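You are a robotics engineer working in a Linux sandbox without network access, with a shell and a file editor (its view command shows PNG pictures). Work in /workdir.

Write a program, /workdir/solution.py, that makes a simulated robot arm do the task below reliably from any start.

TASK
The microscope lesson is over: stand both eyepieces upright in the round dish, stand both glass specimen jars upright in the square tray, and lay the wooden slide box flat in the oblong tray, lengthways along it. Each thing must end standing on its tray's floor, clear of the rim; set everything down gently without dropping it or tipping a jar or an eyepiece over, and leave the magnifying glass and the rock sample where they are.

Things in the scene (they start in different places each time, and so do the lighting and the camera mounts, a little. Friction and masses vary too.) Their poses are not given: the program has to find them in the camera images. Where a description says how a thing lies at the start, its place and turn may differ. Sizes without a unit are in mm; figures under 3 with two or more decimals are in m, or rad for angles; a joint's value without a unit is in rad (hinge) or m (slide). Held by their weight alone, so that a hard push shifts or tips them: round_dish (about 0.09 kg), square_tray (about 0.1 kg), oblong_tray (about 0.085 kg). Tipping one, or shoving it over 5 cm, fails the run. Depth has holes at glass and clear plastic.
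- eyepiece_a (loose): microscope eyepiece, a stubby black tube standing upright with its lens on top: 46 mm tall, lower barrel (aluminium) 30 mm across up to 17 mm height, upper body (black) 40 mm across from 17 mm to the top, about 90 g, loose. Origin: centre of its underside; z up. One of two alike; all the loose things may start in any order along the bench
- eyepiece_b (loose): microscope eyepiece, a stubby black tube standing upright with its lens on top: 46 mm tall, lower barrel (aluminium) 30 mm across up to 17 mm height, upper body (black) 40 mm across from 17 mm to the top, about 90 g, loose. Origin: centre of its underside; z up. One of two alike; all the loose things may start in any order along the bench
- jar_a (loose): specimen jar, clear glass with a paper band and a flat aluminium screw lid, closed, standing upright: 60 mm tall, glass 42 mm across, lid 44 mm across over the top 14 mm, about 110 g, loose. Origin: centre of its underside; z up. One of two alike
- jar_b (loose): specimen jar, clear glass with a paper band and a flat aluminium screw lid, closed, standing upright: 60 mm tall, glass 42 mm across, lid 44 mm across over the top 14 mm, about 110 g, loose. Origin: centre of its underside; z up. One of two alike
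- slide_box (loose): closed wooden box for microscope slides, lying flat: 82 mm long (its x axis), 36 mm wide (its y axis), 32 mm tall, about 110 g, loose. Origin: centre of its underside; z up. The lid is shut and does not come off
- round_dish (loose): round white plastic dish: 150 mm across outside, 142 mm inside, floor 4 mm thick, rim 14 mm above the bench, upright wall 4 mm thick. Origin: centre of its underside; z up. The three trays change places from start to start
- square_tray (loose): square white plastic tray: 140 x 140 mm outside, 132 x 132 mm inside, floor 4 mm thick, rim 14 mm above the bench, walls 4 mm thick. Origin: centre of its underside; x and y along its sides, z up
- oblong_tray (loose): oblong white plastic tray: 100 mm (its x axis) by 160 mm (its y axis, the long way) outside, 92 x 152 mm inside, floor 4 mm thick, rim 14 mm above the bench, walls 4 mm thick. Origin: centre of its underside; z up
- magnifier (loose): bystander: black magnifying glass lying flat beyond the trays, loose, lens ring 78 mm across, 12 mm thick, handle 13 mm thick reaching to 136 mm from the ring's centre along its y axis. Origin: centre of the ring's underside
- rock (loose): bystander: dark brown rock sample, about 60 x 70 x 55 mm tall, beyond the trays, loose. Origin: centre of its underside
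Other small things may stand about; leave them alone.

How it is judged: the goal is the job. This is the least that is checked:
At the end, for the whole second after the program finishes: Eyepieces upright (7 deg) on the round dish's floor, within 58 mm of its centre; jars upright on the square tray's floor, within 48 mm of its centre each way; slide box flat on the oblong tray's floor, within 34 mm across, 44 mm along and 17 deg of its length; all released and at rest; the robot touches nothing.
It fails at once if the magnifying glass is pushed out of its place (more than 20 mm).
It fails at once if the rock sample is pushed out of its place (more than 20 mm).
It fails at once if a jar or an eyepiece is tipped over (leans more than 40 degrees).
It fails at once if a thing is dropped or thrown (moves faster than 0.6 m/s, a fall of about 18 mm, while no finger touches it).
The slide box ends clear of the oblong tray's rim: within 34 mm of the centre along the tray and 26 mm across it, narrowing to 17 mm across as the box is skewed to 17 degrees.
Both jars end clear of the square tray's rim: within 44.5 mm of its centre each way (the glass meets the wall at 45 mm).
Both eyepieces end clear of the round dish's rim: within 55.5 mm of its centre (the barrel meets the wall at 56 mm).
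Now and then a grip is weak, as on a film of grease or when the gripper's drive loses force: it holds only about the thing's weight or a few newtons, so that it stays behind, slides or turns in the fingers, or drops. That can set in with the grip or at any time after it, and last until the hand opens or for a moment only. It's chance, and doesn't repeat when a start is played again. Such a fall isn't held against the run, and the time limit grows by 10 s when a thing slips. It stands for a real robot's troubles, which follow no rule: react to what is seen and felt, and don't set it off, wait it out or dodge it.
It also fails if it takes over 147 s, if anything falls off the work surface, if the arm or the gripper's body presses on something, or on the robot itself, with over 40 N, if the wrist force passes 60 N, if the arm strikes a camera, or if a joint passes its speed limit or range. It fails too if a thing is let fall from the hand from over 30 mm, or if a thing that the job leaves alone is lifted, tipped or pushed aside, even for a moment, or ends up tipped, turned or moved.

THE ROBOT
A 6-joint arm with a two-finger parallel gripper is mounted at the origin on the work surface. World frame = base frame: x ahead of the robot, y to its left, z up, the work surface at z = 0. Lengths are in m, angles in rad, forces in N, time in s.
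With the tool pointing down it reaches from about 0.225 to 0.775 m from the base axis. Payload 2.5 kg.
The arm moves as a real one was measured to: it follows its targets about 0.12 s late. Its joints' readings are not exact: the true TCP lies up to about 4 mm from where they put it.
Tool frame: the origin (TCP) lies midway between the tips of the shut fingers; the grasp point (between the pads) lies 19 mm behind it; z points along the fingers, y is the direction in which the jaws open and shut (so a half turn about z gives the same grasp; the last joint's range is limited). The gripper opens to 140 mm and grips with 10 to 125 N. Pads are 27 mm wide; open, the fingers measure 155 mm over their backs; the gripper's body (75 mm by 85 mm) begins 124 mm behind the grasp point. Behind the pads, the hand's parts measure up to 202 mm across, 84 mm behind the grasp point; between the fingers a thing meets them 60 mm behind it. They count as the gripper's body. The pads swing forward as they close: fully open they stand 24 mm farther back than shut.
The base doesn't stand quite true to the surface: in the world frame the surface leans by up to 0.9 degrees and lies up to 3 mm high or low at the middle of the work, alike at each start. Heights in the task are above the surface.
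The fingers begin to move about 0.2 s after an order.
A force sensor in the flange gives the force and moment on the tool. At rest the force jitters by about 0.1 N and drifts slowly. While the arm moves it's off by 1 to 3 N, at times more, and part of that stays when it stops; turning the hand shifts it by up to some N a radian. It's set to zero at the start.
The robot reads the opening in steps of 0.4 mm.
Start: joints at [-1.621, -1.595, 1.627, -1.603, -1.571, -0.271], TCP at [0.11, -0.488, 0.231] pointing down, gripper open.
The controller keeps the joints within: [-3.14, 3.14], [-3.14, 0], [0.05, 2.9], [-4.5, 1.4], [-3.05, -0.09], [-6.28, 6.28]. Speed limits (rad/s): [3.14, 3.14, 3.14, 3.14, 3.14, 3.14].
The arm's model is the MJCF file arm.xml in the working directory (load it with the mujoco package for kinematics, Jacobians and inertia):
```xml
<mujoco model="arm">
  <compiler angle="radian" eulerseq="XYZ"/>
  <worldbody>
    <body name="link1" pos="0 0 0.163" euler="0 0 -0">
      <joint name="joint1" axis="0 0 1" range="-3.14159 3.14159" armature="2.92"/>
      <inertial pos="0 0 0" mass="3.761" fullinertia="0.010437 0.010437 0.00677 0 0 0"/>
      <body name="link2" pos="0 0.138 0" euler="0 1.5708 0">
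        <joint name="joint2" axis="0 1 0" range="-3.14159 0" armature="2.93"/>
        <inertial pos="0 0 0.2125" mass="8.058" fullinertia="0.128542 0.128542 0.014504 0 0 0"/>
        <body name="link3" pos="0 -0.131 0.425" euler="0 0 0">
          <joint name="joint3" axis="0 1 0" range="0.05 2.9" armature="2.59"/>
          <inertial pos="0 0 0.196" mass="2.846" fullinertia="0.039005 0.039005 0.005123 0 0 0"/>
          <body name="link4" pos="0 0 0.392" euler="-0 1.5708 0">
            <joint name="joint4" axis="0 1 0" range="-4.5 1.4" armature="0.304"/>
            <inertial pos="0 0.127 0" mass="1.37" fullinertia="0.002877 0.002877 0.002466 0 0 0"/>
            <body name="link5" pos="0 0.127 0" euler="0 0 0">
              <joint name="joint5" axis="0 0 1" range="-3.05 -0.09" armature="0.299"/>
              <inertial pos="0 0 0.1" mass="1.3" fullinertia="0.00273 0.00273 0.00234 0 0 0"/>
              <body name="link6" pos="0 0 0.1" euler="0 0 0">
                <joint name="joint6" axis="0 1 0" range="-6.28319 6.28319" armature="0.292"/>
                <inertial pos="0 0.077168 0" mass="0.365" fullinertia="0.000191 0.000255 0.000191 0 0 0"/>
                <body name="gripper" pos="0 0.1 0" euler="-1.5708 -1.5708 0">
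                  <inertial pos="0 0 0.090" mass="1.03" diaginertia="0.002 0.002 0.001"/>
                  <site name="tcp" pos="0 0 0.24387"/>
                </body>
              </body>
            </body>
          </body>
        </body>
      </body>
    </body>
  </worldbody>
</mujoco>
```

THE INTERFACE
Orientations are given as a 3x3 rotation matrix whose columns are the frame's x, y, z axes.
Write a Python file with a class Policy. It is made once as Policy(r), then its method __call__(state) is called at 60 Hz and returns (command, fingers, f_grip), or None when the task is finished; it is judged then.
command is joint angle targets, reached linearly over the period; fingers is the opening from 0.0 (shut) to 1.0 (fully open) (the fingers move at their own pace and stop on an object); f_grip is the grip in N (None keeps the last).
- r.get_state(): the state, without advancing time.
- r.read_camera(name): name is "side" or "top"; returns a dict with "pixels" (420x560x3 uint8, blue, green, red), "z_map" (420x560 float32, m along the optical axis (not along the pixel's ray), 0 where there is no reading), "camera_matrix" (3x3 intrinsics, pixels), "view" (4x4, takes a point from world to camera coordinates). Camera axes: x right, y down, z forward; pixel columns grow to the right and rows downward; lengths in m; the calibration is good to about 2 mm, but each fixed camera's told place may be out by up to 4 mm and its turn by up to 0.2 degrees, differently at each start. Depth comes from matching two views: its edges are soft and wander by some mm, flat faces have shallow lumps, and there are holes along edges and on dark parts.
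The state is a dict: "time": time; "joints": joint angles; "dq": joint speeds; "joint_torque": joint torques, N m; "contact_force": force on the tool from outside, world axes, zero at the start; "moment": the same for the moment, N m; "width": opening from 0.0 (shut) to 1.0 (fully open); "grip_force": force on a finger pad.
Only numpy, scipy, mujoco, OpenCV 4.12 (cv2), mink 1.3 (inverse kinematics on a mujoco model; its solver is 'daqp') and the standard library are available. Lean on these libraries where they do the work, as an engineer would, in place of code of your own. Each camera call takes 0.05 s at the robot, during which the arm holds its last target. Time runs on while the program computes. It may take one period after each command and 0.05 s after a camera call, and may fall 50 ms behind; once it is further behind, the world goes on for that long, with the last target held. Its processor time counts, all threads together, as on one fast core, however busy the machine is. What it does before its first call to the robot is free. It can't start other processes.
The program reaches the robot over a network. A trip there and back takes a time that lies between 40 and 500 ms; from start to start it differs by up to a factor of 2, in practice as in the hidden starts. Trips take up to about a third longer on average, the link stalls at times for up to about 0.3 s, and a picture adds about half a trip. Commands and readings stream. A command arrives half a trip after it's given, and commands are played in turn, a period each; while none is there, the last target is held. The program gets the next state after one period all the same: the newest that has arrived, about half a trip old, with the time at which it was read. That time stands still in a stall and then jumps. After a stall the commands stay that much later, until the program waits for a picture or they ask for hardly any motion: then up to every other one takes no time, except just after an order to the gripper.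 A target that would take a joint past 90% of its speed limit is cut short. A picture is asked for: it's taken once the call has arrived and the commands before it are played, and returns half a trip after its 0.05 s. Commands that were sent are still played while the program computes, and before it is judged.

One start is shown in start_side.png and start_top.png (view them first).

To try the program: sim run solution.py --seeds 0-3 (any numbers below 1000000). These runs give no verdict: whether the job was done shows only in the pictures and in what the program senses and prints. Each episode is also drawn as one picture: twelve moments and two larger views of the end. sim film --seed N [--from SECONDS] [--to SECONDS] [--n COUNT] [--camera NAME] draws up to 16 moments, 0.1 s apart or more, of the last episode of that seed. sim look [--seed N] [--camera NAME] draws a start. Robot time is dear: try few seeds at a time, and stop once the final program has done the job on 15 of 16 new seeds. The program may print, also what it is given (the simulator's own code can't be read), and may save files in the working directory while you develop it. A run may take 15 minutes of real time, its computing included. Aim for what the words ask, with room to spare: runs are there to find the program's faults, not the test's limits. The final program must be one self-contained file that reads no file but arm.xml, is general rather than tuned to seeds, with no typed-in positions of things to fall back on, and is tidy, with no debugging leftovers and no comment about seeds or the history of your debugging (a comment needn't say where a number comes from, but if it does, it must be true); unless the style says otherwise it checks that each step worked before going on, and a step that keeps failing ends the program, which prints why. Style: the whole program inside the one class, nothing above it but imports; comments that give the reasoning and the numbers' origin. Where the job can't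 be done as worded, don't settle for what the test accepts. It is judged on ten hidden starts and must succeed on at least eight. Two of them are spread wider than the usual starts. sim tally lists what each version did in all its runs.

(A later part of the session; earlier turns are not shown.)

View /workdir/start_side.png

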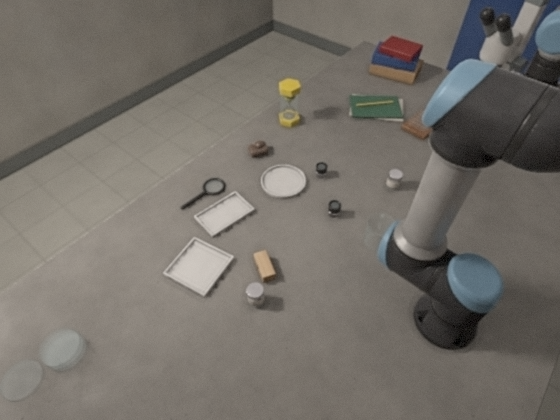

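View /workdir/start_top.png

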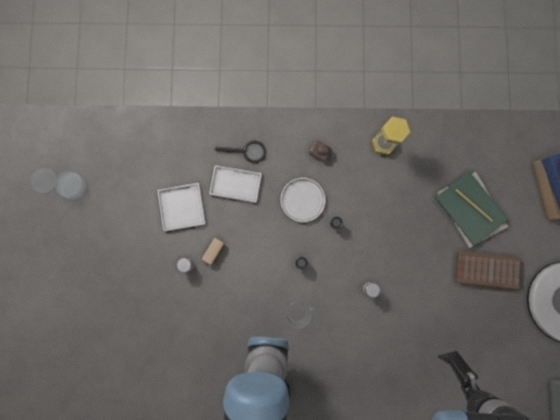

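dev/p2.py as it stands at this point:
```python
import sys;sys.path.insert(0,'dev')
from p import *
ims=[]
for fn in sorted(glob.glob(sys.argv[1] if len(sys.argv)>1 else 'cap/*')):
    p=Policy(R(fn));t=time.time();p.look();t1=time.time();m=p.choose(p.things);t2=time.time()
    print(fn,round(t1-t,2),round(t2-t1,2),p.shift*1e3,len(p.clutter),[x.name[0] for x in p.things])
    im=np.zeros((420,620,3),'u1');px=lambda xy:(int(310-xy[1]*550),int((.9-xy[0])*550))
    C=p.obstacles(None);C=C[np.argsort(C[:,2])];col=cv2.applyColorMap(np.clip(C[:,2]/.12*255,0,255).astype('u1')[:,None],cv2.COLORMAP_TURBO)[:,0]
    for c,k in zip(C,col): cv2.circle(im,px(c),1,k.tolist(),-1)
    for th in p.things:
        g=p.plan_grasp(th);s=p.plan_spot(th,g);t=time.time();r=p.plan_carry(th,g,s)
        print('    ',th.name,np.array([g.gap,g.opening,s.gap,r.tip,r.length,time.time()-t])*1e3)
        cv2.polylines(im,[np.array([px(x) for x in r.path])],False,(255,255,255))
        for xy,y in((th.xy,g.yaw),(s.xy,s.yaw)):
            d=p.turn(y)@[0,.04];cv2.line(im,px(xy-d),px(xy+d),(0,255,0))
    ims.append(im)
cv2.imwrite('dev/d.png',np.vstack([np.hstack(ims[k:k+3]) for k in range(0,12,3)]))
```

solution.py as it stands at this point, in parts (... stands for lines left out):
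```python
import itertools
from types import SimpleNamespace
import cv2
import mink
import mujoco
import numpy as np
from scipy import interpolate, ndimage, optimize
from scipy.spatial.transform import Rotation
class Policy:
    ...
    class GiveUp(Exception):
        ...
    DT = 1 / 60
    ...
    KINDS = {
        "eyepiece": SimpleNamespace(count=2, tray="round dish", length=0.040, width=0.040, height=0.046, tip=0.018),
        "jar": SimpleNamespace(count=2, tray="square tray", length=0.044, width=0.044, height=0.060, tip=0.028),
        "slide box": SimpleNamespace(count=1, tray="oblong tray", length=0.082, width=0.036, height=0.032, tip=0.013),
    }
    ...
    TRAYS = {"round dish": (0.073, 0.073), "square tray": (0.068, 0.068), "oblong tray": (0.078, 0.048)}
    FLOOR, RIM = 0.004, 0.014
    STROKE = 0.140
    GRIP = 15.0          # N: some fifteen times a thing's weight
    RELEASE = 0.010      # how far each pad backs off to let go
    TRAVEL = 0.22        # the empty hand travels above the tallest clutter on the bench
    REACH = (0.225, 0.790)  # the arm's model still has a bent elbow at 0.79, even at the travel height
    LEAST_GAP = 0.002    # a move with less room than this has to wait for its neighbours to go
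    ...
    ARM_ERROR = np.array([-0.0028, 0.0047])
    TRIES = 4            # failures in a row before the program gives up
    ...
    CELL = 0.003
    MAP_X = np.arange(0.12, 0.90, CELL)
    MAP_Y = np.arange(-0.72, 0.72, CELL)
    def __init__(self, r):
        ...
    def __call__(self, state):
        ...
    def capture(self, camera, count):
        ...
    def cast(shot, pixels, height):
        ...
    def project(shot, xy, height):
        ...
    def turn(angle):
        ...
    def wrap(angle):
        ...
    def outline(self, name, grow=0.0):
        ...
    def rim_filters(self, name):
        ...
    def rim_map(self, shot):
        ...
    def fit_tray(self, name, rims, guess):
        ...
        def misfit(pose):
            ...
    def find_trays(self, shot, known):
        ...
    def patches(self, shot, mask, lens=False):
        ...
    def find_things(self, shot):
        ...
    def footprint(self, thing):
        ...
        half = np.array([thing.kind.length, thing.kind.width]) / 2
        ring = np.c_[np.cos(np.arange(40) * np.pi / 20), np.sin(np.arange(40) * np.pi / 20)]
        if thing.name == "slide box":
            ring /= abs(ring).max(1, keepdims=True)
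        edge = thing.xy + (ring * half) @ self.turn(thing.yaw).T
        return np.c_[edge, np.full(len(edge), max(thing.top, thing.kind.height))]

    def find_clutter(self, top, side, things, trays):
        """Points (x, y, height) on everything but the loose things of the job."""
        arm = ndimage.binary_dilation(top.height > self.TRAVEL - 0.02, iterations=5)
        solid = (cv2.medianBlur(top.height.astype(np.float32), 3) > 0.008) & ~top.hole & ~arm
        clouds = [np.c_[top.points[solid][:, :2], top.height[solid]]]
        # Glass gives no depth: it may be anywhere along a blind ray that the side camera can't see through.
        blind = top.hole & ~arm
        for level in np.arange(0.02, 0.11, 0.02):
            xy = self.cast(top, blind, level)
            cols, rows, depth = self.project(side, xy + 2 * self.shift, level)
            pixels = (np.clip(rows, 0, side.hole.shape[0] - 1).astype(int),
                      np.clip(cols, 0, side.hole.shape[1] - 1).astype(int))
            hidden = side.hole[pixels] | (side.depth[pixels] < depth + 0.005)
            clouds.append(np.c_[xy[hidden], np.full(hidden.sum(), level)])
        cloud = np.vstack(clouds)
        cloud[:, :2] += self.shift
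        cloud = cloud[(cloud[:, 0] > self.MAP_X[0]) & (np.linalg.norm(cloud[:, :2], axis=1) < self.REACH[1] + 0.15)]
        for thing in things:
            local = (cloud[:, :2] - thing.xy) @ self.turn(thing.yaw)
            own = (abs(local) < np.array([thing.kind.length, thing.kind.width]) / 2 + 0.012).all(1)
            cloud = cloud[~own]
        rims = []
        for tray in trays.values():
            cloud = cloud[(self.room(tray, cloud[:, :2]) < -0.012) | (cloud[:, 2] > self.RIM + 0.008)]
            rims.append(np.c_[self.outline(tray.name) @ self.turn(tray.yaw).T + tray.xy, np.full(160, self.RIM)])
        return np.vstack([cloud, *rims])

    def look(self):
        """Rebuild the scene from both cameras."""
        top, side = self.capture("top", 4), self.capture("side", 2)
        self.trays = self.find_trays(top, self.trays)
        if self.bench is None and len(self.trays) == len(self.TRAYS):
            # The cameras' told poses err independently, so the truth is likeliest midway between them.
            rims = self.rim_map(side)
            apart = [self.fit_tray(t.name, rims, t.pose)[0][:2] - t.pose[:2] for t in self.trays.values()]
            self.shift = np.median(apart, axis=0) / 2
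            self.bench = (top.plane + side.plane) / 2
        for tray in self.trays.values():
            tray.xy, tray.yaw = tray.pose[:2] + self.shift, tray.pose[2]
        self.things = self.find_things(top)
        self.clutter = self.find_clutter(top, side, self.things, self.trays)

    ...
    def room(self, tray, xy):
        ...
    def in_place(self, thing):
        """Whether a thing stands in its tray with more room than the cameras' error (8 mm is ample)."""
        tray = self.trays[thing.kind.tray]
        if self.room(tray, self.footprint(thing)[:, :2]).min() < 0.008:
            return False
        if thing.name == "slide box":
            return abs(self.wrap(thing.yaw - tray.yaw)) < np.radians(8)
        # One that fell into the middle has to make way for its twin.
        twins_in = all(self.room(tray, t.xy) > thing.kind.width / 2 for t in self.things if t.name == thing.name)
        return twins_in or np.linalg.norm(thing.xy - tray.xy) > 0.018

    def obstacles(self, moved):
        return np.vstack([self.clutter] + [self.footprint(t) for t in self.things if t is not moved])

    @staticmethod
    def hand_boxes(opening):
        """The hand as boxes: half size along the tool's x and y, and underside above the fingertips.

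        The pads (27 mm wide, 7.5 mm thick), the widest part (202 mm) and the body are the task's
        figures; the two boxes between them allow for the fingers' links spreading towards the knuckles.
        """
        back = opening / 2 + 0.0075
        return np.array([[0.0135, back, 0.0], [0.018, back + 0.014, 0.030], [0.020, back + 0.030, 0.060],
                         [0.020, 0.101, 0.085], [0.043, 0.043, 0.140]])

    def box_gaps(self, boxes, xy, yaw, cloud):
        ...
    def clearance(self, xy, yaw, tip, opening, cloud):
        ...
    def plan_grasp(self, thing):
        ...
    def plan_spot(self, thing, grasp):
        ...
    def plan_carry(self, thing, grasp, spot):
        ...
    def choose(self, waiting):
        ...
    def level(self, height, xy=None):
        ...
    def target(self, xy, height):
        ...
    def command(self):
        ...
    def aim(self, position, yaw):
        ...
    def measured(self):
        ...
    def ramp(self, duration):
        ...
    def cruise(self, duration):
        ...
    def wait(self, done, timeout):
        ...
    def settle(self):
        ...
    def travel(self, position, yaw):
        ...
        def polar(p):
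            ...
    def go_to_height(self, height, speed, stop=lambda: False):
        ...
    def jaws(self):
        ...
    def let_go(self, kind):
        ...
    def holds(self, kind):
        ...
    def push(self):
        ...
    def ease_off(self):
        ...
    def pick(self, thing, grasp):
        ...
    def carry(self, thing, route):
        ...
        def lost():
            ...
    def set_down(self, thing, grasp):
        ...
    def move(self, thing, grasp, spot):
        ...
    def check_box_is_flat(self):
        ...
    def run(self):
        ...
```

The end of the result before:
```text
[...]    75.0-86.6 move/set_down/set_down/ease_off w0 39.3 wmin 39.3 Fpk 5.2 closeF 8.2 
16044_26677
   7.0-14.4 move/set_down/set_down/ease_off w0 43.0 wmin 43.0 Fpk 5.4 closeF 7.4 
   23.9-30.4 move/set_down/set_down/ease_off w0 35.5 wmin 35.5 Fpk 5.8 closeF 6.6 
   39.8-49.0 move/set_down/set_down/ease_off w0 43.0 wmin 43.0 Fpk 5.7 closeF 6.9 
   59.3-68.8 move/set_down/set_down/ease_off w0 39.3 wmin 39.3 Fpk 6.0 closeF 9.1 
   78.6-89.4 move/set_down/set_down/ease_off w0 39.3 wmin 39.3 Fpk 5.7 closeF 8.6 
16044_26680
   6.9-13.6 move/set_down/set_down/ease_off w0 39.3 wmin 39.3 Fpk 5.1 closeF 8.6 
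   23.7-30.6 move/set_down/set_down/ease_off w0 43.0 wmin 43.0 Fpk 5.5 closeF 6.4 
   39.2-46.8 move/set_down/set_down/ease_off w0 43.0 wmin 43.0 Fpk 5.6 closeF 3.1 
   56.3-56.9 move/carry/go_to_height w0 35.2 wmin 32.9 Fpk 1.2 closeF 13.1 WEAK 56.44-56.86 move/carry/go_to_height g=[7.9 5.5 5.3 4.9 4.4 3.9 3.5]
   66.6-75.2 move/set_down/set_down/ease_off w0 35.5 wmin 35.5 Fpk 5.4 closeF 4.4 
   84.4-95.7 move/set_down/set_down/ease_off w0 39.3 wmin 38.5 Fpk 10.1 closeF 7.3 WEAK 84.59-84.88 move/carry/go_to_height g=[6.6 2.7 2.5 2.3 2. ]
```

```bash
cd /workdir; sed -i 's/\[0.020, 0.101, 0.085\]/[0.020, 0.101, 0.092]/' solution.py
python - <<'E'
s=open('solution.py').read()
a='''        The pads (27 mm wide, 7.5 mm thick), the widest part (202 mm) and the body are the task's
        figures; the two boxes between them allow for the fingers' links spreading towards the knuckles.
'''
assert a in s
s=s.replace(a,'''        The sizes of the pads (27 mm wide, 7.5 mm thick), the widest part (202 mm) and the body are the
        task's; the two boxes between them are estimates of the links spreading towards the knuckles.
''').replace("def find_clutter(self, top, side, things, trays):","def find_clutter(self, top, side):").replace("        for thing in things:\n            local = (cloud","        for thing in self.things:\n            local = (cloud").replace("for tray in trays.values():\n            cloud","for tray in self.trays.values():\n            cloud").replace("self.find_clutter(top, side, self.things, self.trays)","self.find_clutter(top, side)")
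s=s.replace('''with more room than the cameras' error (8 mm is ample).''','''8 mm clear of the wall: more than two pixels.''')
open('solution.py','w').write(s)
E
python dev/p2.py | grep -c cap; sim run solution.py --seeds 1000-1007 | tee dev/f1.txt
```

```text
12
seed 1000: ran (91.45 s, 2.6 s of it while the program computed)
  peaks (forces smoothed over 0.04 s; joint_speed as a share of its limit): {'wrist_N': 9.75, 'joint_speed': 0.56}
  printed:
    Done: all five things are seen in their trays.
seed 1001: ran (111.73 s, 3.4 s of it while the program computed)
  peaks (forces smoothed over 0.04 s; joint_speed as a share of its limit): {'wrist_N': 7.63, 'joint_speed': 0.55}
  printed:
    jar: it slipped in the lift; looking again.
    slide box: it slipped in the lift; looking again.
    Done: all five things are seen in their trays.
seed 1002: ran (92.63 s, 2.33 s of it while the program computed)
  peaks (forces smoothed over 0.04 s; joint_speed as a share of its limit): {'wrist_N': 5.78, 'joint_speed': 0.58}
  printed:
    Done: all five things are seen in their trays.
seed 1003: ran (95.72 s, 3.19 s of it while the program computed)
  peaks (forces smoothed over 0.04 s; joint_speed as a share of its limit): {'wrist_N': 12.18, 'joint_speed': 0.56}
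  printed:
    Done: all five things are seen in their trays.
seed 1004: ran (96.94 s, 2.84 s of it while the program computed)
  peaks (forces smoothed over 0.04 s; joint_speed as a share of its limit): {'wrist_N': 10.99, 'joint_speed': 0.61}
  printed:
    Done: all five things are seen in their trays.
seed 1005: ran (86.62 s, 2.99 s of it while the program computed)
  peaks (forces smoothed over 0.04 s; joint_speed as a share of its limit): {'wrist_N': 5.33, 'joint_speed': 0.56}
  printed:
    Done: all five things are seen in their trays.
seed 1006: ran (97.89 s, 3.0 s of it while the program computed)
  peaks (forces smoothed over 0.04 s; joint_speed as a share of its limit): {'wrist_N': 6.9, 'joint_speed': 0.6}
  printed:
    slide box: it slipped in the lift; looking again.
    Done: all five things are seen in their trays.
seed 1007: ran (108.1 s, 4.34 s of it while the program computed)
  peaks (forces smoothed over 0.04 s; joint_speed as a share of its limit): {'wrist_N': 7.9, 'joint_speed': 0.58}
  printed:
    eyepiece: it slipped in the lift; looking again.
    eyepiece: it slipped in the lift; looking again.
    Done: all five things are seen in their trays.
seed 1000 drawn, picture: /workdir/pics/film_45_1000.png
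seed 1001 drawn, picture: /workdir/pics/film_45_1001.png
seed 1002 drawn, picture: /workdir/pics/film_45_1002.png
seed 1003 drawn, picture: /workdir/pics/film_45_1003.png
seed 1004 drawn, picture: /workdir/pics/film_45_1004.png
seed 1005 drawn, picture: /workdir/pics/film_45_1005.png
seed 1006 drawn, picture: /workdir/pics/film_45_1006.png
seed 1007 drawn, picture: /workdir/pics/film_45_1007.png
8 run
```

```bash
cd /workdir; sim run solution.py --seeds 1008-1015 | tee dev/f2.txt; python - <<'E'
import cv2,glob,numpy as np
T=[]
for s in range(1000,1016):
    im=cv2.imread(glob.glob(f'pics/film_*_{s}.png')[0]);t=cv2.resize(im[675+90:675+300,120:450],None,fx=1.5,fy=1.5,interpolation=cv2.INTER_CUBIC);cv2.putText(t,str(s),(5,20),0,.7,(0,255,255),2);T.append(t)
cv2.imwrite('dev/d.png',np.vstack([np.hstack(T[k:k+4]) for k in range(0,16,4)]))
T=[]
for s in range(1000,1016):
    im=cv2.imread(glob.glob(f'pics/film_*_{s}.png')[0]);t=cv2.resize(im[675+110:675+360,720:1020],None,fx=1.6,fy=1.6,interpolation=cv2.INTER_CUBIC);cv2.putText(t,str(s),(5,20),0,.7,(0,255,255),2);T.append(t)
cv2.imwrite('dev/e.png',np.vstack([np.hstack(T[k:k+4]) for k in range(0,16,4)]))
E
sim tally
```

View /workdir/dev/d.png

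View /workdir/dev/e.png

```text
seed 1008: ran (95.08 s, 3.23 s of it while the program computed)
  peaks (forces smoothed over 0.04 s; joint_speed as a share of its limit): {'wrist_N': 9.52, 'joint_speed': 0.61}
  printed:
    Done: all five things are seen in their trays.
seed 1009: ran (98.41 s, 3.37 s of it while the program computed)
  peaks (forces smoothed over 0.04 s; joint_speed as a share of its limit): {'wrist_N': 5.64, 'joint_speed': 0.6}
  printed:
    eyepiece: it slipped in the lift; looking again.
    Done: all five things are seen in their trays.
seed 1010: ran (106.4 s, 3.53 s of it while the program computed)
  peaks (forces smoothed over 0.04 s; joint_speed as a share of its limit): {'wrist_N': 10.11, 'joint_speed': 0.57}
  printed:
    jar: it slipped in the lift; looking again.
    Done: all five things are seen in their trays.
seed 1011: ran (103.15 s, 2.7 s of it while the program computed)
  peaks (forces smoothed over 0.04 s; joint_speed as a share of its limit): {'wrist_N': 14.96, 'joint_speed': 0.6}
  printed:
    slide box: it slipped in the lift; looking again.
    Done: all five things are seen in their trays.
seed 1012: ran (102.67 s, 3.5 s of it while the program computed)
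  peaks (forces smoothed over 0.04 s; joint_speed as a share of its limit): {'wrist_N': 7.98, 'joint_speed': 0.61}
  printed:
    jar: it slipped in the lift; looking again.
    Done: all five things are seen in their trays.
seed 1013: ran (94.49 s, 2.44 s of it while the program computed)
  peaks (forces smoothed over 0.04 s; joint_speed as a share of its limit): {'wrist_N': 5.2, 'joint_speed': 0.6}
  printed:
    Done: all five things are seen in their trays.
seed 1014: ran (93.17 s, 2.89 s of it while the program computed)
  peaks (forces smoothed over 0.04 s; joint_speed as a share of its limit): {'wrist_N': 5.7, 'joint_speed': 0.6}
  printed:
    Done: all five things are seen in their trays.
seed 1015: ran (86.33 s, 3.58 s of it while the program computed)
  peaks (forces smoothed over 0.04 s; joint_speed as a share of its limit): {'wrist_N': 4.3, 'joint_speed': 0.57}
  printed:
    Done: all five things are seen in their trays.
seed 1008 drawn, picture: /workdir/pics/film_53_1008.png
seed 1009 drawn, picture: /workdir/pics/film_53_1009.png
seed 1010 drawn, picture: /workdir/pics/film_53_1010.png
seed 1011 drawn, picture: /workdir/pics/film_53_1011.png
seed 1012 drawn, picture: /workdir/pics/film_53_1012.png
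seed 1013 drawn, picture: /workdir/pics/film_53_1013.png
seed 1014 drawn, picture: /workdir/pics/film_53_1014.png
seed 1015 drawn, picture: /workdir/pics/film_53_1015.png
8 run
version 1, dev/cap.py: 2 runs, on seeds 0-1; peak wrist force 0 N, highest fall 0 mm, largest shift of a thing to be left alone 0 mm
version 2, dev/cap.py: 10 runs, on seeds 2,4,6,8,11-16; peak wrist force 0 N, highest fall 0 mm, largest shift of a thing to be left alone 0 mm
version 3, dev/logged.py: 1 runs, on seeds 0; peak wrist force 33 N, highest fall 0 mm, largest shift of a thing to be left alone 0 mm
version 4, dev/logged.py: 6 runs, on seeds 1-6; peak wrist force 18 N, highest fall 0 mm, largest shift of a thing to be left alone 0 mm
version 5, dev/logged.py: 8 runs, on seeds 7-14; peak wrist force 12 N, highest fall 0 mm, largest shift of a thing to be left alone 0 mm
version 6, dev/droptest.py: 3 runs, on seeds 20-22; peak wrist force 26 N, highest fall 44 mm, largest shift of a thing to be left alone 0 mm
version 7, dev/droptest.py: 3 runs, on seeds 23-25; peak wrist force 8 N, highest fall 37 mm, largest shift of a thing to be left alone 0 mm
version 8, dev/logged.py: 4 runs, on seeds 26-29; peak wrist force 8 N, highest fall 0 mm, largest shift of a thing to be left alone 0 mm
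version 9, solution.py as it stands: 16 runs, on seeds 1000-1015; peak wrist force 15 N, highest fall 1 mm, largest shift of a thing to be left alone 0 mm
```

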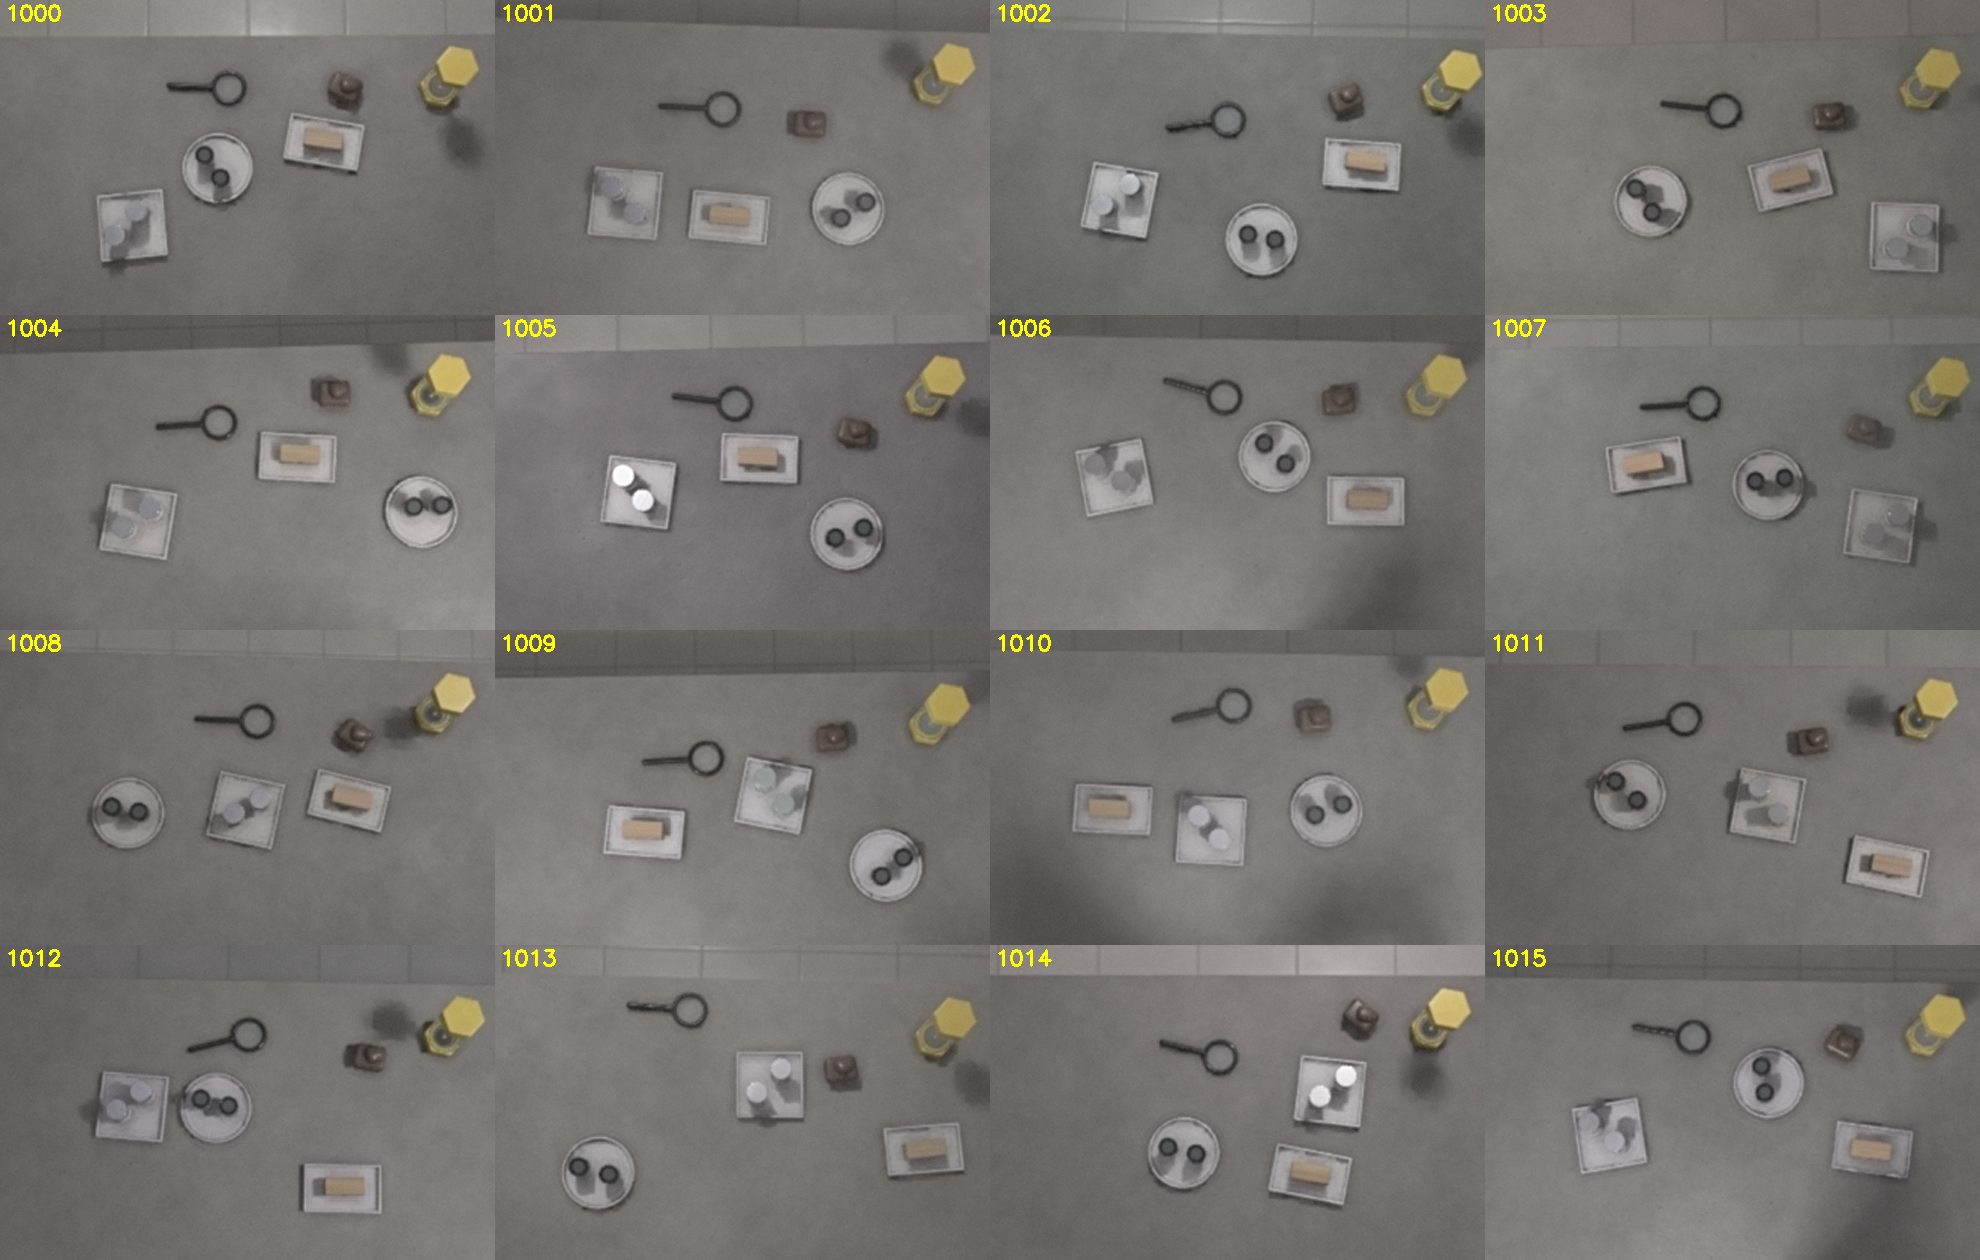

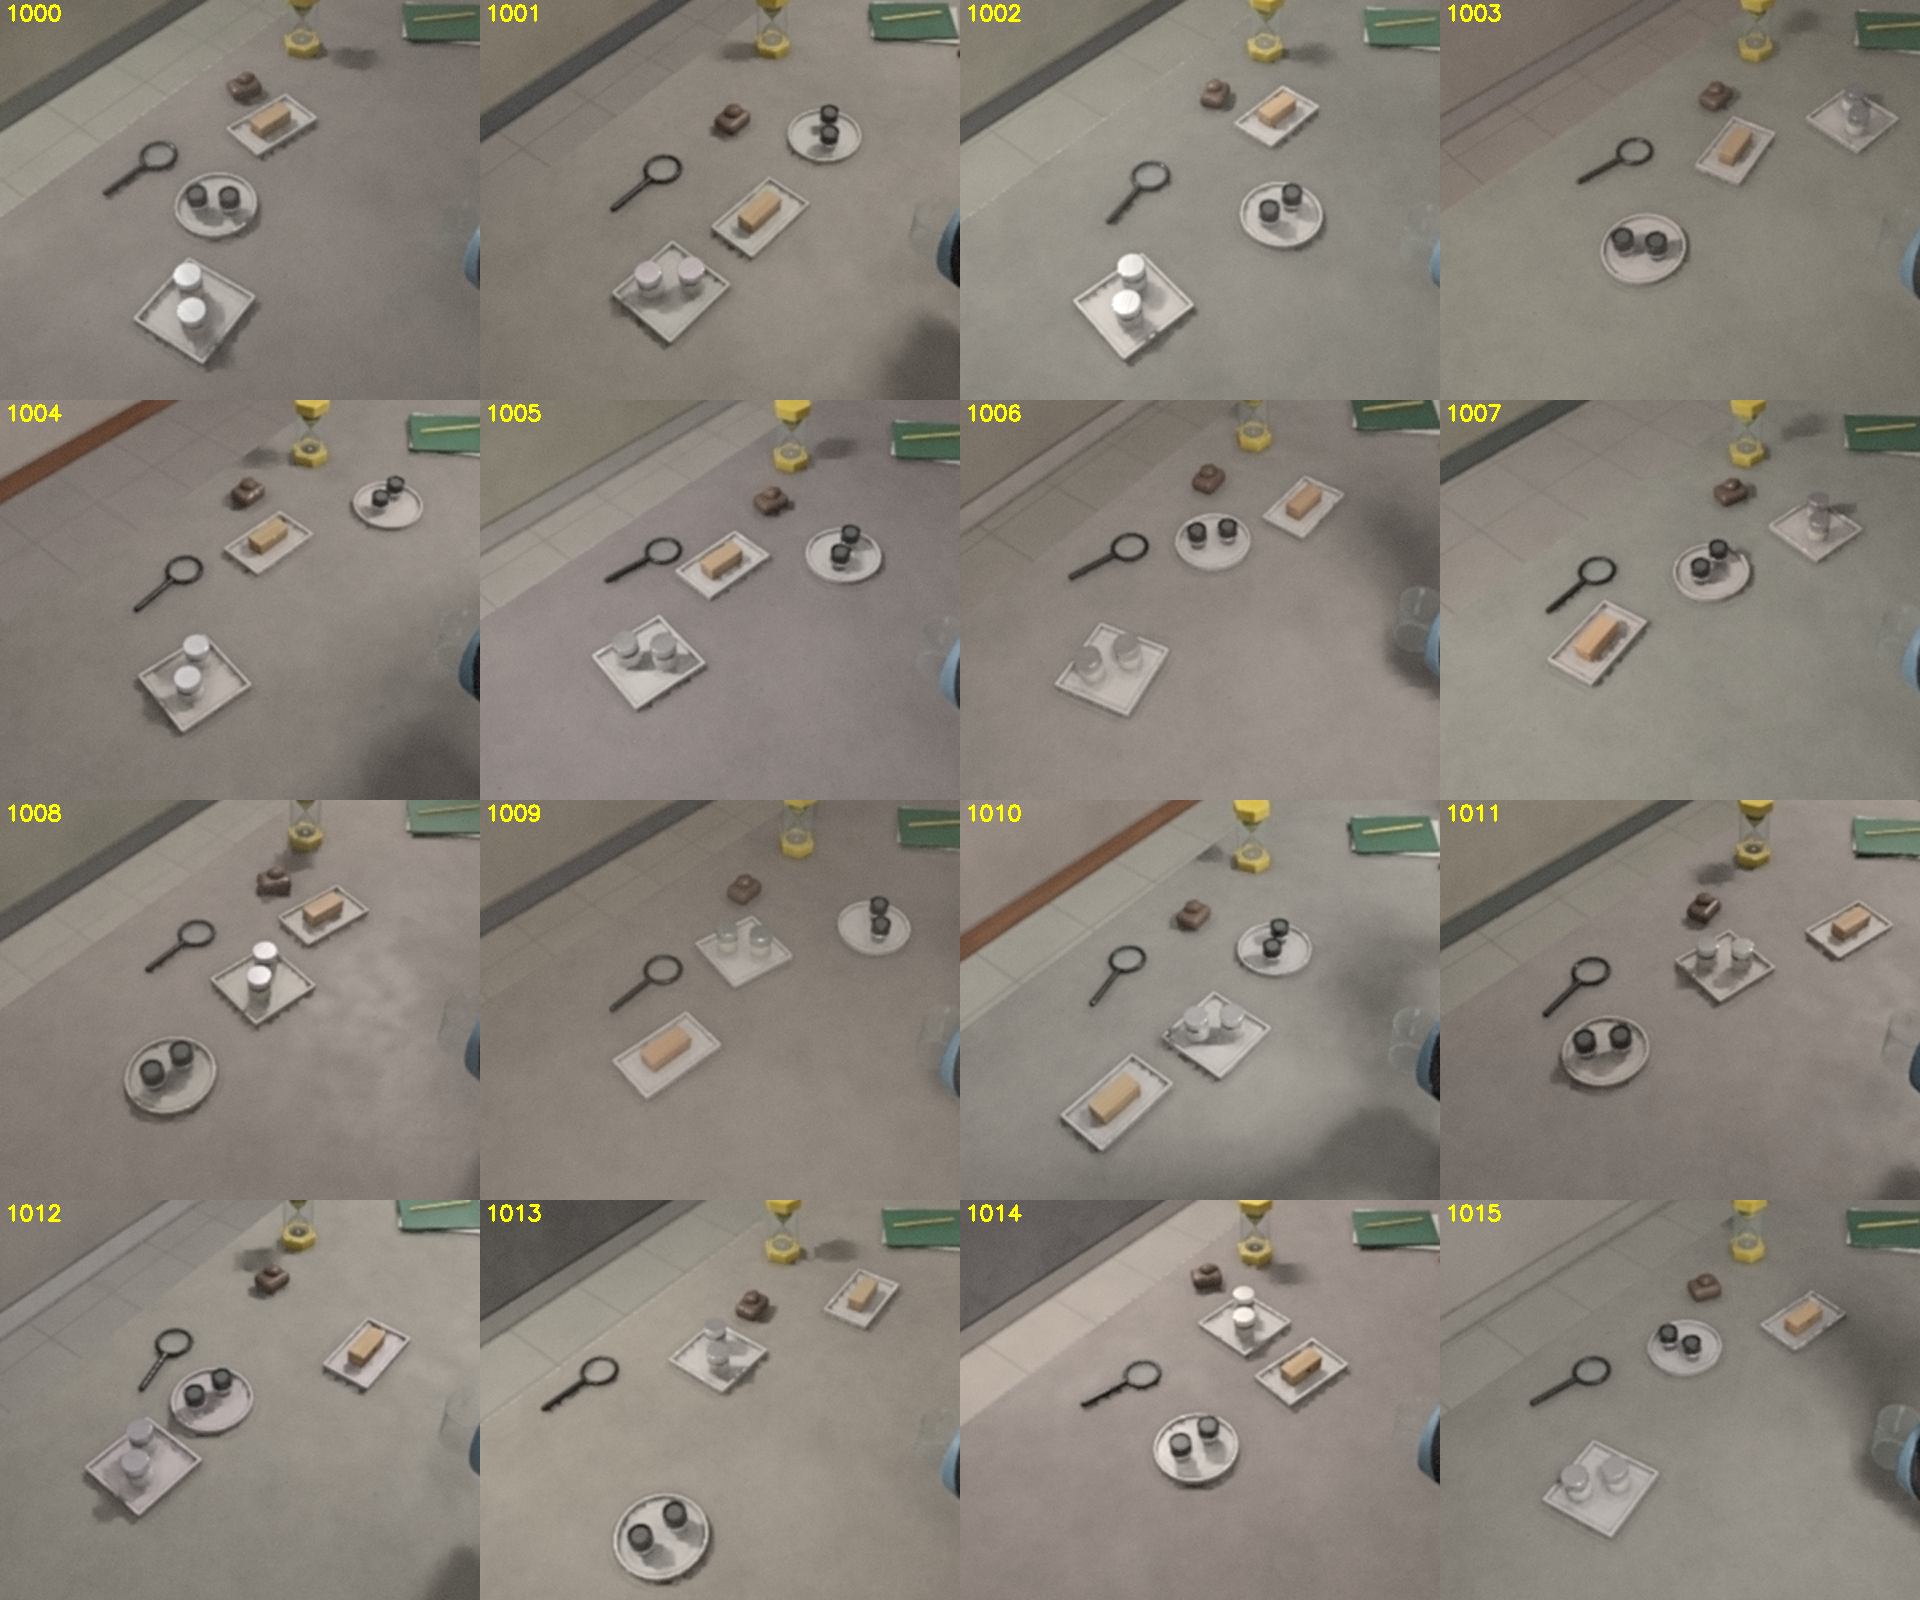

